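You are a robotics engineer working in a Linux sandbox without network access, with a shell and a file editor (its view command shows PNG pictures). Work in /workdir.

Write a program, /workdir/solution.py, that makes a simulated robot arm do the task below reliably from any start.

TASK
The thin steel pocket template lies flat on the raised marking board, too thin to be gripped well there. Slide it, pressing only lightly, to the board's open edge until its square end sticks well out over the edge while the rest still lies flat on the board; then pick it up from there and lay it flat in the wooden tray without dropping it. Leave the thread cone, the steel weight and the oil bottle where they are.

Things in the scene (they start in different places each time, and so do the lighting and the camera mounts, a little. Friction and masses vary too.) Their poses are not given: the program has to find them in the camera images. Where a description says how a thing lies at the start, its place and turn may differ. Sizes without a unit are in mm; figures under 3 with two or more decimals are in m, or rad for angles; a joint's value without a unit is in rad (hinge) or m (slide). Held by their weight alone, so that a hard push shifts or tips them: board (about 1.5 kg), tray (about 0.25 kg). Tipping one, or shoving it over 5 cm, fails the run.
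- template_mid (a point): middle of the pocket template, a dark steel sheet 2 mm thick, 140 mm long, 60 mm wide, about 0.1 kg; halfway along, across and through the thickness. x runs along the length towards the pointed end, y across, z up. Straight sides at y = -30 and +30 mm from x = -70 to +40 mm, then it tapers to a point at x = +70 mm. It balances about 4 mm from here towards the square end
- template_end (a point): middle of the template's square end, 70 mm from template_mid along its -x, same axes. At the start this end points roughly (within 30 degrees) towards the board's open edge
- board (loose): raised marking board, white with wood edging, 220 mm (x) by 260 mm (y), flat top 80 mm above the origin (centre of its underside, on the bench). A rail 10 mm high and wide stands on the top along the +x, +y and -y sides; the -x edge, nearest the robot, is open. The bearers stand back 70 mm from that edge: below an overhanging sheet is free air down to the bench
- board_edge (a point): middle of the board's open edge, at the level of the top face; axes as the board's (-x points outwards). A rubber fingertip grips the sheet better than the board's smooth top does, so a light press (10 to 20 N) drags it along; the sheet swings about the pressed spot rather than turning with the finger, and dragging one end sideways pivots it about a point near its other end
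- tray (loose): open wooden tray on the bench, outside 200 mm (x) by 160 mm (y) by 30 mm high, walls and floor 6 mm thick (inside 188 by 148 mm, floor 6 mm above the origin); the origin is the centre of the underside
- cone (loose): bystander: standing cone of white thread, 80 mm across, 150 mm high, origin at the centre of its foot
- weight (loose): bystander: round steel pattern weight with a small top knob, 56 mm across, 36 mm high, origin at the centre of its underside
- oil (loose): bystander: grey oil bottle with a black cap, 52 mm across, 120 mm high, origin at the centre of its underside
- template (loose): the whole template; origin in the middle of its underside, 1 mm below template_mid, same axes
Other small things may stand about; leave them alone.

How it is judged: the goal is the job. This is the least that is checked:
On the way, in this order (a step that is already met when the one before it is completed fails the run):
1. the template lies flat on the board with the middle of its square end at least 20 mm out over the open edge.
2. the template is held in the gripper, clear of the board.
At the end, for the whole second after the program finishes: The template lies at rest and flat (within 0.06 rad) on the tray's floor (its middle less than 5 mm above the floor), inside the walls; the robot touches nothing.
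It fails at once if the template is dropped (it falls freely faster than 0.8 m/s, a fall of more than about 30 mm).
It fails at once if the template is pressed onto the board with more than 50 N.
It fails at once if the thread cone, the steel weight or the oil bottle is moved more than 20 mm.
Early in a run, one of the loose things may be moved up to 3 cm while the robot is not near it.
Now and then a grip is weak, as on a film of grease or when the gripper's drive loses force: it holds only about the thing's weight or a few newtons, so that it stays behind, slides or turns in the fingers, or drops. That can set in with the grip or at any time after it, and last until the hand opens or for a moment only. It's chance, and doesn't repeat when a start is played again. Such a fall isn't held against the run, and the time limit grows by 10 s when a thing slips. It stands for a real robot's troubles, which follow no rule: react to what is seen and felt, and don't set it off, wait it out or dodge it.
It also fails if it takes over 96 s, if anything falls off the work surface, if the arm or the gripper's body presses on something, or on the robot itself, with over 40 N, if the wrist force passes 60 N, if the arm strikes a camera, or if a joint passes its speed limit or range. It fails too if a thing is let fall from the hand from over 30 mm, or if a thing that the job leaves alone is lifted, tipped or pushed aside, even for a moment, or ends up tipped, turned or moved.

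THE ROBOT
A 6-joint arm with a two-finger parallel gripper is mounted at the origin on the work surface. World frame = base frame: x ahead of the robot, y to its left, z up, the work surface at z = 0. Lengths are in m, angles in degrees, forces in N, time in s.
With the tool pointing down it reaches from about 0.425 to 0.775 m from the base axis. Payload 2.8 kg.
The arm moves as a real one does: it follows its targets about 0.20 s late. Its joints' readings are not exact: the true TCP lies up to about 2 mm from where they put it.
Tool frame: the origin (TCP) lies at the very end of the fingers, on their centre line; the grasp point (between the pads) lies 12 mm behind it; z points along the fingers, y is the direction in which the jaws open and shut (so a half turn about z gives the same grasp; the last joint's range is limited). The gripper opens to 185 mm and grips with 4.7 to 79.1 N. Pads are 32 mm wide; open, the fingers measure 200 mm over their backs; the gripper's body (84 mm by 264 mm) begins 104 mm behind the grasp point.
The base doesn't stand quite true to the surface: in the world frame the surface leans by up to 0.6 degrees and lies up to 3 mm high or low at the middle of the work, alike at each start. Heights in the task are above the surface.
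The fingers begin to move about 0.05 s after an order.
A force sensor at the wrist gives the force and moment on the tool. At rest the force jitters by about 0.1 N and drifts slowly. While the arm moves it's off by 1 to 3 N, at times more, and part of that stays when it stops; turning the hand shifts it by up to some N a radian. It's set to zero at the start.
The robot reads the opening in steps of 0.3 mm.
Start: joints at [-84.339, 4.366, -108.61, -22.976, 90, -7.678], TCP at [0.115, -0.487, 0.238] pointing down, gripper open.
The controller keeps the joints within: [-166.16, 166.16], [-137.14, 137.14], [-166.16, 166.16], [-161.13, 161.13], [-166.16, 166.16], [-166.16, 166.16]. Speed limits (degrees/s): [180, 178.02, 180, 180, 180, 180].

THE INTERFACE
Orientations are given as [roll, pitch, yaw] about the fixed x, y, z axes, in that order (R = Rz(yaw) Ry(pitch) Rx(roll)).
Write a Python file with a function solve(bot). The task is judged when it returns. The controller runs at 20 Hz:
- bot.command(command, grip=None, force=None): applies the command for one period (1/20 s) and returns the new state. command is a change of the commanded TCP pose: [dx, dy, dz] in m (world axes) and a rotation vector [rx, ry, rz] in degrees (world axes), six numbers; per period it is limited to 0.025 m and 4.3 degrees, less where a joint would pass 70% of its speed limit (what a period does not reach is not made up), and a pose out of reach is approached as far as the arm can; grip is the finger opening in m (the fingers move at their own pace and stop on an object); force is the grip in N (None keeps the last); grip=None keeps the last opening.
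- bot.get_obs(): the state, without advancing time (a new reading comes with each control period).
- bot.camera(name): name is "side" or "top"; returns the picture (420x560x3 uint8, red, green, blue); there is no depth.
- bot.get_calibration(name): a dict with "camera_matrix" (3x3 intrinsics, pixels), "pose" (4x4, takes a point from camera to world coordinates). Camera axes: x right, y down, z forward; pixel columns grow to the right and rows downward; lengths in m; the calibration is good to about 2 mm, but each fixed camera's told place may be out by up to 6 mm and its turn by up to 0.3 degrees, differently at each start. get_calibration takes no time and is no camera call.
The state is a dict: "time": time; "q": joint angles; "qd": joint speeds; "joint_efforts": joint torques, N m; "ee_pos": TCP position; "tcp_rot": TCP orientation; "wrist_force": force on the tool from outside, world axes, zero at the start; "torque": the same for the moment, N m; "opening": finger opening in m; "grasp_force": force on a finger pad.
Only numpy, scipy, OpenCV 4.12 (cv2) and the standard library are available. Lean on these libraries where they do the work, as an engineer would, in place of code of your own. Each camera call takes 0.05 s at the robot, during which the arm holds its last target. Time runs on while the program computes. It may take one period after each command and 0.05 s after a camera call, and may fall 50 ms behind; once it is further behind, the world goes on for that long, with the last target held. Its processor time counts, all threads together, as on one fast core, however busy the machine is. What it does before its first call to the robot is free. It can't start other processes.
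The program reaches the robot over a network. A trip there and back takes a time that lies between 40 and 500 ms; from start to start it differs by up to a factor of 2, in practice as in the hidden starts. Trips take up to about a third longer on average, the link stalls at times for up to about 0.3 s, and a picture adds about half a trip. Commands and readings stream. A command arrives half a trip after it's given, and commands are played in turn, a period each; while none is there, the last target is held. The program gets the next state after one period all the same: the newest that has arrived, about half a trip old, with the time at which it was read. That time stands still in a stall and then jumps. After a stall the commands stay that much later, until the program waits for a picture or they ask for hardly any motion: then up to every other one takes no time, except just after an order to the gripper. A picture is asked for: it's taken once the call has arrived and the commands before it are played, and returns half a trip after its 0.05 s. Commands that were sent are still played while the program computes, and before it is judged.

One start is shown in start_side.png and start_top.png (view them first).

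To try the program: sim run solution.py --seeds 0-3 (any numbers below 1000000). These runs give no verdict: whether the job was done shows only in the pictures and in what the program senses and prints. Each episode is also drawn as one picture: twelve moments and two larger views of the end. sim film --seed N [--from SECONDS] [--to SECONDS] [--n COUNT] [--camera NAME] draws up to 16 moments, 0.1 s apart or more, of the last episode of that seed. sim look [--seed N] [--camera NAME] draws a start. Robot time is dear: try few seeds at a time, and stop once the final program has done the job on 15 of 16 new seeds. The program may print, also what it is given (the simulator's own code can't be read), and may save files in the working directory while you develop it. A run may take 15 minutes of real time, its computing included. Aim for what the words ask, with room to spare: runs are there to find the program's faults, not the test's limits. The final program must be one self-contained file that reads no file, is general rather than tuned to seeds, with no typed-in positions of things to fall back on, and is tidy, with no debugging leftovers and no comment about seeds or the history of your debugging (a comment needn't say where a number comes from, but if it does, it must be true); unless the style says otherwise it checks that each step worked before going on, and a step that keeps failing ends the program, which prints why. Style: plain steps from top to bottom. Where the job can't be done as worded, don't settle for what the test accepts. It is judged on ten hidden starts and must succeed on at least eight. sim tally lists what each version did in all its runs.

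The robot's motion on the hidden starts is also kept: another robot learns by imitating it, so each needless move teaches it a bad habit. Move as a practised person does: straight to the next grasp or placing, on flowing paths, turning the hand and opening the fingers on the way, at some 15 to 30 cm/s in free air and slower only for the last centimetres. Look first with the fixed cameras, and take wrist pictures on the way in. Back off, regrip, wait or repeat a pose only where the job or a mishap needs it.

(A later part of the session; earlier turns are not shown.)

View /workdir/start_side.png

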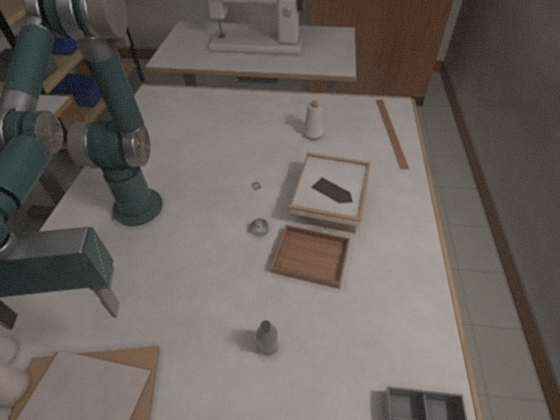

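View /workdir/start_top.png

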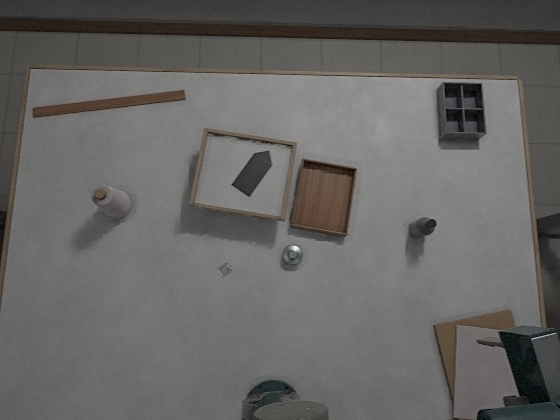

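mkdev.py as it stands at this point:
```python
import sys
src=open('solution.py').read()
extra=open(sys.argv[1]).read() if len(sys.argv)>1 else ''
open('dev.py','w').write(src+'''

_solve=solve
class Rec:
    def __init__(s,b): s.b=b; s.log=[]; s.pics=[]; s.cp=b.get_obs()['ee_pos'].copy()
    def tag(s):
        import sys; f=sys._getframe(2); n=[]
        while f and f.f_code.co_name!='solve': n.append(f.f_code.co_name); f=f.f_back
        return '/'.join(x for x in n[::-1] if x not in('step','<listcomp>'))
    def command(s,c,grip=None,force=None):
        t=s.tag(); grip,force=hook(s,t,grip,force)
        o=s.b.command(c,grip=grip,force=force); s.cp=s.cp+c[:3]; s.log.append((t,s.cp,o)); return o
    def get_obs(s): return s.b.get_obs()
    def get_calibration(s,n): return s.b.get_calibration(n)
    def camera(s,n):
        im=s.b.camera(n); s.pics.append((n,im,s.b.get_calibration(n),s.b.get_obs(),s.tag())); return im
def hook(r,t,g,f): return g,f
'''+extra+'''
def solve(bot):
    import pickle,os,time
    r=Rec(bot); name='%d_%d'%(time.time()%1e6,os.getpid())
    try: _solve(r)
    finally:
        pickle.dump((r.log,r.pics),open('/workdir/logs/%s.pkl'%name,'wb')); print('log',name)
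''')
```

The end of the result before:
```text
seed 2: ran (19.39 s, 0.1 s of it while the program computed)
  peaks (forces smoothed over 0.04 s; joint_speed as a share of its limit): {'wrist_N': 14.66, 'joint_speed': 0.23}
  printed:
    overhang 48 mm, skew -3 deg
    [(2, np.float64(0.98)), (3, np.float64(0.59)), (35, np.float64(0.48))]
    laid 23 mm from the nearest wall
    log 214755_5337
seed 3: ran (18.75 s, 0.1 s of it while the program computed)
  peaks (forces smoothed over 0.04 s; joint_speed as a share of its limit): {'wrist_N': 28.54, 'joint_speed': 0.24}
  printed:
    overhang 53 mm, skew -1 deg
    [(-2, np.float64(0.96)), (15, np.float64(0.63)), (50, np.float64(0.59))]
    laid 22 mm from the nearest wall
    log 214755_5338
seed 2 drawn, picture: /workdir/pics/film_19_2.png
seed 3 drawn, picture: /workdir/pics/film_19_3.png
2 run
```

```bash
cd /workdir; cat > pl.py <<'E'
import pickle,numpy as np,sys
np.set_printoptions(suppress=True,precision=1,linewidth=200,floatmode='fixed')
log,pics=pickle.load(open('logs/%s.pkl'%sys.argv[1],'rb')); a,b,st=float(sys.argv[2]),float(sys.argv[3]),int(sys.argv[4])
for i,(tag,cp,o) in enumerate(log):
    if a<=o['time']<=b and i%st==0: print(tag[-22:],'%.2f'%o['time'],cp*1000,(o['ee_pos']-cp)*1000,o['wrist_force'],int(o['torque'][1]*1000),'%.1f %.1f'%(o['opening']*1000,o['grasp_force']))
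E
cat > pp.py <<'E'
import pickle,numpy as np,sys,cv2
ims=[]
for nm in sys.argv[1:]:
  log,pics=pickle.load(open('logs/%s.pkl'%nm,'rb'))
  for n,im,c,o,t in pics[2:]:
    T=np.linalg.inv(c['pose']);p=c['camera_matrix']@(T[:3,:3]@(o['ee_pos']*[1,1,0]+[.04,0,.06])+T[:3,3]);u,v=(p[:2]/p[2]).astype(int)
    x=cv2.convertScaleAbs(cv2.resize(cv2.getRectSubPix(im[:,:,::-1].copy(),(170,170),(float(u),float(v))),None,fx=2.3,fy=2.3,interpolation=cv2.INTER_CUBIC),alpha=1.4)
    cv2.putText(x,'%.1f %s'%(o['time'],t),(3,14),0,.45,(0,0,255)); ims.append(x)
while len(ims)%5: ims.append(ims[0]*0)
cv2.imwrite('z.png',np.vstack([np.hstack(ims[i:i+5]) for i in range(0,len(ims),5)]))
E
python3 pl.py 214755_5338 3.5 20 2; python3 pp.py 214755_5337 214755_5338
```

View /workdir/z.png

```text
slide_out/move 3.56 [ 535.6 -159.0  177.6] [-0.6 -1.3  5.6] [-1.4  0.1 -0.0] 3 25.9 0.0
slide_out/move 3.63 [ 535.7 -158.5  164.1] [-0.4 -1.7 19.0] [-1.3 -0.0 -0.3] -1 25.9 0.0
slide_out/move 3.74 [ 535.8 -157.6  141.7] [-0.4 -2.4 40.8] [-1.4  0.2  0.4] 19 25.9 0.0
slide_out/move 3.87 [ 535.8 -156.8  118.3] [ 2.2 -4.0 61.5] [-1.2  0.2  1.8] -39 25.9 0.0
slide_out/move 3.97 [ 535.9 -156.3  101.1] [ 2.8 -4.1 66.9] [-1.3 -0.2  1.3] 4 25.9 0.0
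slide_out/move 4.05 [ 535.9 -156.2   91.8] [ 2.4 -3.5 61.3] [-1.5 -0.2  0.7] 12 25.9 0.0
slide_out/move 4.17 [ 535.9 -156.2   88.5] [ 2.2 -2.5 41.2] [-0.9  0.3 -0.6] 6 25.9 0.0
slide_out/move 4.25 [ 535.9 -156.2   88.0] [ 1.4 -1.7 26.0] [-1.1 -0.2 -1.1] 3 25.9 0.0
slide_out/feel_down 4.37 [ 535.9 -156.2   87.3] [ 0.6 -1.1 11.7] [-1.3 -0.3 -0.9] 19 25.9 0.0
slide_out/feel_down 4.45 [ 535.9 -156.2   86.6] [ 0.6 -1.0  7.0] [-1.6  0.1 -0.5] 14 25.9 0.0
slide_out/feel_down 4.56 [ 535.9 -156.2   85.9] [ 0.7 -0.9  5.0] [-1.4  0.2 -0.4] 4 25.9 0.0
slide_out/feel_down 4.65 [ 535.9 -156.2   85.2] [ 0.8 -0.9  4.7] [-1.3  0.2 -0.0] 7 25.9 0.0
slide_out/feel_down 4.76 [ 535.9 -156.2   84.5] [ 0.6 -0.8  4.3] [-1.5  0.3 -0.3] 20 25.9 0.0
slide_out/feel_down 4.85 [ 535.9 -156.2   83.8] [ 0.4 -0.7  4.0] [-1.5  0.4 -0.4] 11 25.9 0.0
slide_out/feel_down 4.97 [ 535.9 -156.2   83.1] [ 0.2 -0.6  3.5] [-1.5  0.1 -0.2] 12 25.9 0.0
slide_out/feel_down 5.07 [ 535.9 -156.2   82.4] [ 0.2 -0.5  3.4] [-1.1 -0.1 -0.1] 4 25.9 0.0
slide_out/feel_down 5.17 [ 535.9 -156.2   81.7] [ 0.1 -0.5  3.3] [-1.2  0.1 -0.4] 2 25.9 0.0
slide_out/feel_down 5.25 [ 535.9 -156.2   81.0] [ 0.1 -0.5  3.3] [-1.3  0.0 -0.2] 5 25.9 0.0
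slide_out/feel_down 5.36 [ 535.9 -156.2   80.3] [ 0.3 -0.6  3.5] [-2.5  0.7  4.6] 346 25.9 2.7
slide_out 5.45 [ 535.9 -156.2   82.2] [ 0.8 -0.8  1.6] [-2.5  0.6  7.2] 406 25.9 3.6
slide_out 5.57 [ 535.5 -156.2   82.2] [ 1.8 -1.1  1.6] [-3.1  0.9 11.0] 585 25.9 5.6
slide_out 5.65 [ 534.1 -156.2   82.2] [ 3.4 -1.1  1.6] [-3.0  0.9 11.3] 585 25.9 5.8
slide_out 5.77 [ 531.1 -156.3   82.3] [ 6.3 -1.0  1.5] [-3.2  1.0 11.5] 583 25.9 5.8
slide_out 5.86 [ 526.5 -156.4   82.3] [10.9 -0.9  1.5] [-0.9  0.0 12.0] 46 25.9 6.1
slide_out 5.95 [ 520.9 -156.6   82.4] [16.3 -0.7  1.4] [ 1.7 -0.9 14.1] -521 25.9 7.2
slide_out 6.06 [ 514.9 -156.7   82.5] [20.3  0.4  1.3] [ 1.2 -1.2 14.5] -519 25.9 7.2
slide_out 6.15 [ 508.9 -156.9   82.6] [23.1  1.5  1.2] [ 1.5 -0.3 14.0] -587 25.9 7.2
slide_out 6.26 [ 502.9 -157.0   82.7] [23.9  1.9  1.1] [ 1.6  0.8 14.1] -575 25.9 7.1
slide_out 6.37 [ 496.9 -157.2   82.8] [23.8  2.0  1.0] [ 1.4  0.6 13.5] -552 25.9 6.9
slide_out 6.47 [ 490.9 -157.4   82.9] [23.9  2.0  1.0] [ 1.5  0.0 13.2] -553 25.9 6.8
slide_out 6.53 [ 484.9 -157.5   83.0] [25.9  2.1  0.9] [ 0.9  0.3 13.2] -533 25.9 6.7
slide_out 6.67 [ 478.9 -157.7   83.0] [23.8  2.0  0.9] [ 1.5  0.6 12.8] -519 25.9 6.5
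slide_out 6.76 [ 472.9 -157.8   83.1] [24.3  2.0  0.9] [ 1.6  0.7 12.7] -510 25.9 6.4
slide_out 6.86 [ 466.9 -158.0   83.2] [24.2  2.0  0.8] [ 1.1  0.6 12.0] -491 25.9 6.3
slide_out 6.97 [ 461.1 -158.1   83.2] [23.5  1.9  0.8] [ 1.3  0.6 12.0] -494 25.9 6.2
slide_out 7.07 [ 456.0 -158.3   83.3] [22.5  1.9  0.8] [ 1.2 -0.1 12.2] -482 25.9 6.1
slide_out 7.15 [ 452.4 -158.4   83.3] [21.1  1.9  0.7] [ 1.6  0.3 11.1] -485 25.9 6.0
slide_out 7.27 [ 450.4 -158.4   83.4] [16.2  1.7  0.7] [ 0.9  0.1 11.3] -463 25.9 5.9
slide_out 7.32 [ 449.7 -158.4   83.4] [14.2  1.6  0.7] [ 0.6  0.1 11.4] -452 25.9 5.8
slide_out 7.47 [ 449.6 -158.4   83.4] [7.6 1.5 0.6] [ 0.8  0.3 11.1] -456 25.9 5.6
slide_out/move 7.57 [ 449.6 -158.4   84.1] [ 5.1  1.5 -0.0] [ 0.8  0.0 10.6] -462 25.9 5.5
slide_out/move 7.67 [ 449.5 -158.4   87.7] [ 3.8  1.4 -3.6] [ 0.7  0.0 10.8] -478 25.9 5.5
slide_out/move 7.77 [ 447.6 -158.5   94.1] [  4.9   1.5 -10.0] [ 0.7  0.0 10.0] -441 25.9 5.2
slide_out/move 7.87 [ 441.6 -158.6   99.3] [ 10.3   1.7 -15.0] [-1.0 -0.3  0.3] -20 25.9 0.0
slide_out/move 7.97 [ 431.5 -158.9  100.9] [ 17.9   2.5 -15.6] [-1.3  0.1 -0.8] -7 25.9 0.0
slide_out/move 8.06 [ 419.6 -159.2  100.7] [ 27.5   2.4 -11.0] [-1.1  0.1 -0.9] 4 25.9 0.0
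slide_out/move 8.16 [ 407.6 -159.5  100.4] [37.2  0.7 -3.2] [-0.7 -0.3  0.4] -70 25.9 0.0
slide_out/move 8.26 [ 396.0 -159.8  100.2] [41.2  0.1  1.0] [-1.5  0.3  0.9] -57 25.9 0.0
slide_out/move 8.36 [ 386.8 -160.1   99.9] [37.8  0.9  0.5] [-1.2  0.2 -0.6] 32 25.9 0.0
slide_out/move 8.46 [ 381.9 -160.2   99.8] [30.7  1.0  0.3] [-1.2  0.1 -0.0] 5 25.9 0.0
slide_out/move 8.55 [ 380.7 -160.2   99.8] [21.5  0.7  0.2] [-1.1 -0.1 -0.3] 25 25.9 0.0
slide_out 8.67 [ 380.6 -160.2   99.8] [10.2  0.4  0.2] [-2.0  0.1  0.1] 54 25.9 0.0
take_overhang/move 9.29 [ 380.6 -160.1   99.2] [ 0.1 -0.5  1.3] [-1.4  0.0 -0.2] 8 89.5 0.0
take_overhang/move 9.40 [ 380.5 -159.8   96.5] [ 0.2 -0.9  4.0] [-1.4  0.0 -0.2] 13 89.9 0.0
take_overhang/move 9.50 [ 380.4 -159.4   91.3] [ 0.4 -1.4  9.4] [-1.3 -0.1 -0.1] 0 89.9 0.0
take_overhang/move 9.60 [ 380.3 -159.1   85.1] [ 1.0 -1.9 16.0] [-1.5 -0.1  0.4] 13 89.9 0.0
take_overhang/move 9.70 [ 380.3 -159.1   80.0] [ 1.3 -2.1 19.1] [-1.5 -0.2  0.4] 11 89.9 0.0
take_overhang/move 9.79 [ 380.3 -159.1   77.0] [ 0.7 -1.8 17.2] [-1.7  0.4  0.1] 7 89.9 0.0
take_overhang/move 9.89 [ 380.3 -159.1   76.1] [ 0.0 -1.3 11.8] [-1.2 -0.2 -0.2] 14 89.9 0.0
e_overhang/set_fingers 9.98 [ 380.3 -159.1   76.1] [-0.5 -1.0  6.7] [-1.4 -0.3 -1.0] 10 89.9 0.0
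e_overhang/set_fingers 10.10 [ 380.3 -159.1   76.1] [-0.7 -0.9  2.7] [-1.2  0.2 -0.6] 19 89.9 0.0
e_overhang/set_fingers 10.20 [ 380.3 -159.1   76.1] [-0.5 -1.0  1.4] [-1.5 -0.1 -0.2] 9 84.9 0.0
e_overhang/set_fingers 10.27 [ 380.3 -159.1   76.1] [-0.3 -1.1  1.2] [-1.4 -0.2 -0.2] 7 73.9 0.0
e_overhang/set_fingers 10.40 [ 380.3 -159.1   76.1] [-0.1 -1.2  1.2] [-1.6 -0.1 -0.1] 35 59.6 29.7
take_overhang/move 10.48 [ 380.3 -159.1   76.2] [ 0.0 -1.1  1.0] [-1.8 -0.3  0.2] 46 59.6 29.7
take_overhang/move 10.60 [ 380.3 -159.1   78.0] [ 0.1 -0.9 -0.9] [-1.6 -0.3  0.7] 22 59.6 29.7
take_overhang/move 10.70 [ 380.3 -159.1   84.0] [ 0.2 -0.7 -6.9] [-1.5 -0.4  0.9] 21 59.6 29.7
take_overhang/move 10.79 [ 380.3 -159.1   93.9] [  0.2  -0.7 -16.8] [-1.7 -0.3  0.8] 12 59.6 29.7
take_overhang/move 10.90 [ 380.3 -159.1  103.3] [ -1.2   0.2 -26.3] [-0.6 -0.8  1.8] -249 59.6 29.7
take_overhang/move 10.99 [ 380.3 -159.1  108.5] [ -3.6   1.8 -29.2] [-1.6  0.2 -2.5] 97 59.6 29.7
take_overhang/move 11.08 [ 380.3 -159.1  109.9] [ -3.3   1.6 -23.4] [-1.4  0.5 -2.1] 38 59.6 29.7
lay_in_tray/move 11.48 [ 380.4 -158.9  110.0] [-1.0 -0.0 -1.4] [-1.7  0.0 -1.4] 40 59.6 29.7
lay_in_tray/move 11.57 [ 382.0 -155.1  110.0] [-2.4 -4.0 -0.6] [-1.6  0.2 -1.2] 46 59.6 29.7
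lay_in_tray/move 11.70 [ 387.3 -142.6  110.0] [ -7.5 -16.6  -0.1] [-1.5 -0.1 -1.3] 57 59.6 29.7
lay_in_tray/move 11.80 [ 396.3 -121.6  110.0] [-15.8 -36.7   0.2] [-2.0 -0.5 -1.5] 74 59.6 29.7
lay_in_tray/move 11.90 [406.8 -97.0 110.0] [-23.9 -56.1   0.5] [-1.6 -1.2 -1.0] 105 59.6 29.7
lay_in_tray/move 11.99 [417.4 -72.2 110.0] [-29.6 -70.3   1.0] [-1.6 -0.4 -2.0] 85 59.6 29.7
lay_in_tray/move 12.09 [427.9 -47.3 110.0] [-32.2 -78.1   2.3] [-1.5 -0.7 -1.2] 95 59.6 29.7
lay_in_tray/move 12.20 [438.5 -22.5 110.0] [-32.3 -79.6   3.0] [-1.9 -0.5 -0.8] 39 59.6 29.7
lay_in_tray/move 12.29 [449.1   2.3 110.0] [-33.5 -82.9   3.0] [-2.0  0.1 -0.3] 47 59.6 29.7
lay_in_tray/move 12.40 [459.7  27.2 110.0] [-32.9 -81.2   3.0] [-1.2  0.3 -0.6] 35 59.6 29.7
lay_in_tray/move 12.50 [470.3  52.0 110.0] [-33.1 -81.6   3.0] [-0.6 -0.1 -1.1] 35 59.3 30.0
lay_in_tray/move 12.60 [480.9  76.8 110.0] [-33.6 -82.7   3.1] [-1.5 -0.2 -1.1] 39 59.3 30.0
lay_in_tray/move 12.70 [491.5 101.7 110.0] [-34.0 -83.7   3.1] [-1.0  0.9 -1.5] 28 59.3 30.0
lay_in_tray/move 12.80 [501.9 126.1 109.7] [-34.0 -84.0   3.5] [-1.2 -0.5 -1.1] 14 59.3 30.0
lay_in_tray/move 12.90 [510.6 146.6 106.1] [-32.1 -79.6   7.1] [-0.4  0.5 -1.4] 18 59.3 30.0
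lay_in_tray/move 12.98 [515.6 158.3  95.6] [-28.3 -70.6  17.7] [-0.6  0.6 -1.0] 0 59.3 30.0
lay_in_tray/move 13.10 [517.1 161.7  78.3] [-18.0 -46.6  34.6] [-1.2  0.2 -1.0] 0 59.3 30.0
lay_in_tray/move 13.18 [517.2 161.9  59.1] [-10.4 -29.6  52.0] [-0.8  1.2 -0.9] -32 59.3 30.0
lay_in_tray/move 13.30 [517.2 161.9  42.9] [ -4.5 -12.7  59.0] [-1.7  0.4 -0.5] -25 59.3 30.0
lay_in_tray/move 13.37 [517.2 161.9  31.9] [-2.1 -6.9 61.5] [-1.0  0.4  0.7] -7 59.3 30.0
lay_in_tray/move 13.48 [517.2 161.9  24.8] [ 2.8 -1.8 51.6] [ 0.2  0.6 -0.5] -83 59.3 30.0
lay_in_tray/move 13.60 [517.2 161.9  19.0] [ 3.1 -0.5 37.8] [-1.3 -0.2 -3.0] 4 59.3 30.0
lay_in_tray/move 13.68 [517.2 161.9  14.6] [ 2.6 -0.3 30.5] [-1.2 -0.0 -1.9] -1 59.3 30.0
lay_in_tray/move 13.80 [517.2 161.9  12.5] [ 2.7 -0.1 21.4] [-1.5 -0.1 -1.0] -7 59.3 30.0
lay_in_tray/move 13.90 [517.2 161.9  12.0] [ 2.5  0.0 14.5] [-1.2 -0.0 -1.5] -15 59.3 30.0
lay_in_tray/feel_down 13.98 [517.2 161.9  11.7] [ 1.5 -0.0  9.4] [-1.8  0.4 -0.8] -114 59.3 30.0
lay_in_tray/feel_down 14.10 [517.2 161.9  11.0] [1.3 0.0 5.8] [-2.5  0.4  3.2] -231 59.3 30.0
lay_in_tray/feel_down 14.20 [517.2 161.9  10.3] [ 1.2 -0.0  4.9] [-1.8  0.5  3.1] -369 59.3 30.0
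lay_in_tray/feel_down 14.29 [517.2 161.9   9.6] [1.1 0.0 4.6] [-1.0  0.3  3.4] -511 59.3 30.0
lay_in_tray/feel_down 14.39 [517.2 161.9   8.9] [0.9 0.0 4.3] [-0.3  0.1  3.3] -703 59.3 30.0
lay_in_tray/feel_down 14.50 [517.2 161.9   8.2] [0.6 0.0 3.9] [-0.3  0.5  3.0] -665 59.3 30.0
lay_in_tray/feel_down 14.59 [517.2 161.9   7.5] [ 0.3 -0.1  3.7] [-0.4  0.3  3.4] -726 59.3 30.0
lay_in_tray/feel_down 14.70 [517.2 161.9   6.8] [ 0.1 -0.1  3.4] [-0.7  0.2  3.3] -626 59.3 30.0
lay_in_tray/feel_down 14.79 [517.2 161.9   6.1] [ 0.0 -0.1  3.4] [-0.6  0.3  3.0] -646 59.3 30.0
lay_in_tray/feel_down 14.90 [517.2 161.9   5.4] [-0.1 -0.1  3.3] [-0.6  0.2  3.2] -662 59.3 30.0
lay_in_tray/feel_down 14.93 [517.2 161.9   4.7] [-0.1 -0.0  3.7] [-0.8  0.3  3.6] -621 59.3 30.0
lay_in_tray/feel_down 14.93 [517.2 161.9   4.0] [-0.1 -0.0  4.4] [-0.8  0.3  3.6] -621 59.3 30.0
lay_in_tray/feel_down 15.19 [517.2 161.9   3.3] [1.2 0.2 4.8] [-5.2 -0.6 17.2] 554 59.3 36.8
ay_in_tray/set_fingers 15.30 [517.2 161.9   7.6] [1.4 0.2 0.4] [-5.7 -0.7 18.4] 631 59.3 37.4
ay_in_tray/set_fingers 15.39 [517.2 161.9   7.6] [1.6 0.2 0.4] [-5.9 -0.6 20.3] 736 59.3 38.4
ay_in_tray/set_fingers 15.50 [517.2 161.9   7.6] [2.1 0.3 0.4] [-6.7 -0.7 24.6] 957 59.3 40.5
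ay_in_tray/set_fingers 15.58 [517.2 161.9   7.6] [2.6 0.4 0.4] [-7.4 -0.7 28.2] 1128 59.3 42.4
ay_in_tray/set_fingers 15.68 [517.2 161.9   7.6] [2.5 1.1 0.4] [-2.2  7.7 24.8] 133 64.3 12.5
ay_in_tray/set_fingers 15.78 [517.2 161.9   7.6] [2.2 1.1 0.5] [ 1.2  3.8 17.0] -489 75.8 8.6
ay_in_tray/set_fingers 15.88 [517.2 161.9   7.6] [1.8 1.0 0.6] [ 1.5  2.8 14.5] -652 77.7 7.4
lay_in_tray/move 15.99 [517.2 161.9   8.6] [ 1.6  0.9 -0.5] [ 1.9  2.3 13.8] -734 78.0 7.0
lay_in_tray/move 16.10 [517.2 161.9  14.8] [ 1.5  0.9 -6.7] [ 2.1  2.1 13.7] -775 78.0 7.0
lay_in_tray/move 16.20 [517.2 161.9  28.6] [  1.5   0.9 -20.5] [ 2.0  1.9 13.7] -791 78.0 6.9
lay_in_tray/move 16.30 [517.2 161.9  47.6] [  1.5   0.9 -39.4] [ 2.2  1.8 13.8] -796 78.0 6.9
lay_in_tray/move 16.39 [517.2 161.9  67.6] [  1.3   0.9 -59.5] [ 2.0  1.2 12.3] -809 78.0 6.2
lay_in_tray/move 16.49 [517.2 161.9  87.6] [ -0.4   0.6 -79.2] [0.1 0.5 1.1] -350 78.0 0.9
lay_in_tray/move 16.60 [517.2 161.9 106.7] [ -4.0  -0.0 -94.3] [-1.4  0.5 -1.5] -74 78.0 0.0
lay_in_tray/move 16.70 [517.2 161.9 121.3] [ -5.7  -0.3 -97.2] [-1.6 -0.6 -0.5] -32 78.0 0.0
lay_in_tray/move 16.78 [517.2 161.9 128.4] [ -5.1  -0.2 -90.2] [-0.7  0.4 -0.9] -58 78.0 0.0
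lay_in_tray/move 16.89 [517.2 161.9 130.0] [ -4.2  -0.1 -71.1] [-1.5  0.9 -1.0] -66 78.0 0.0
```

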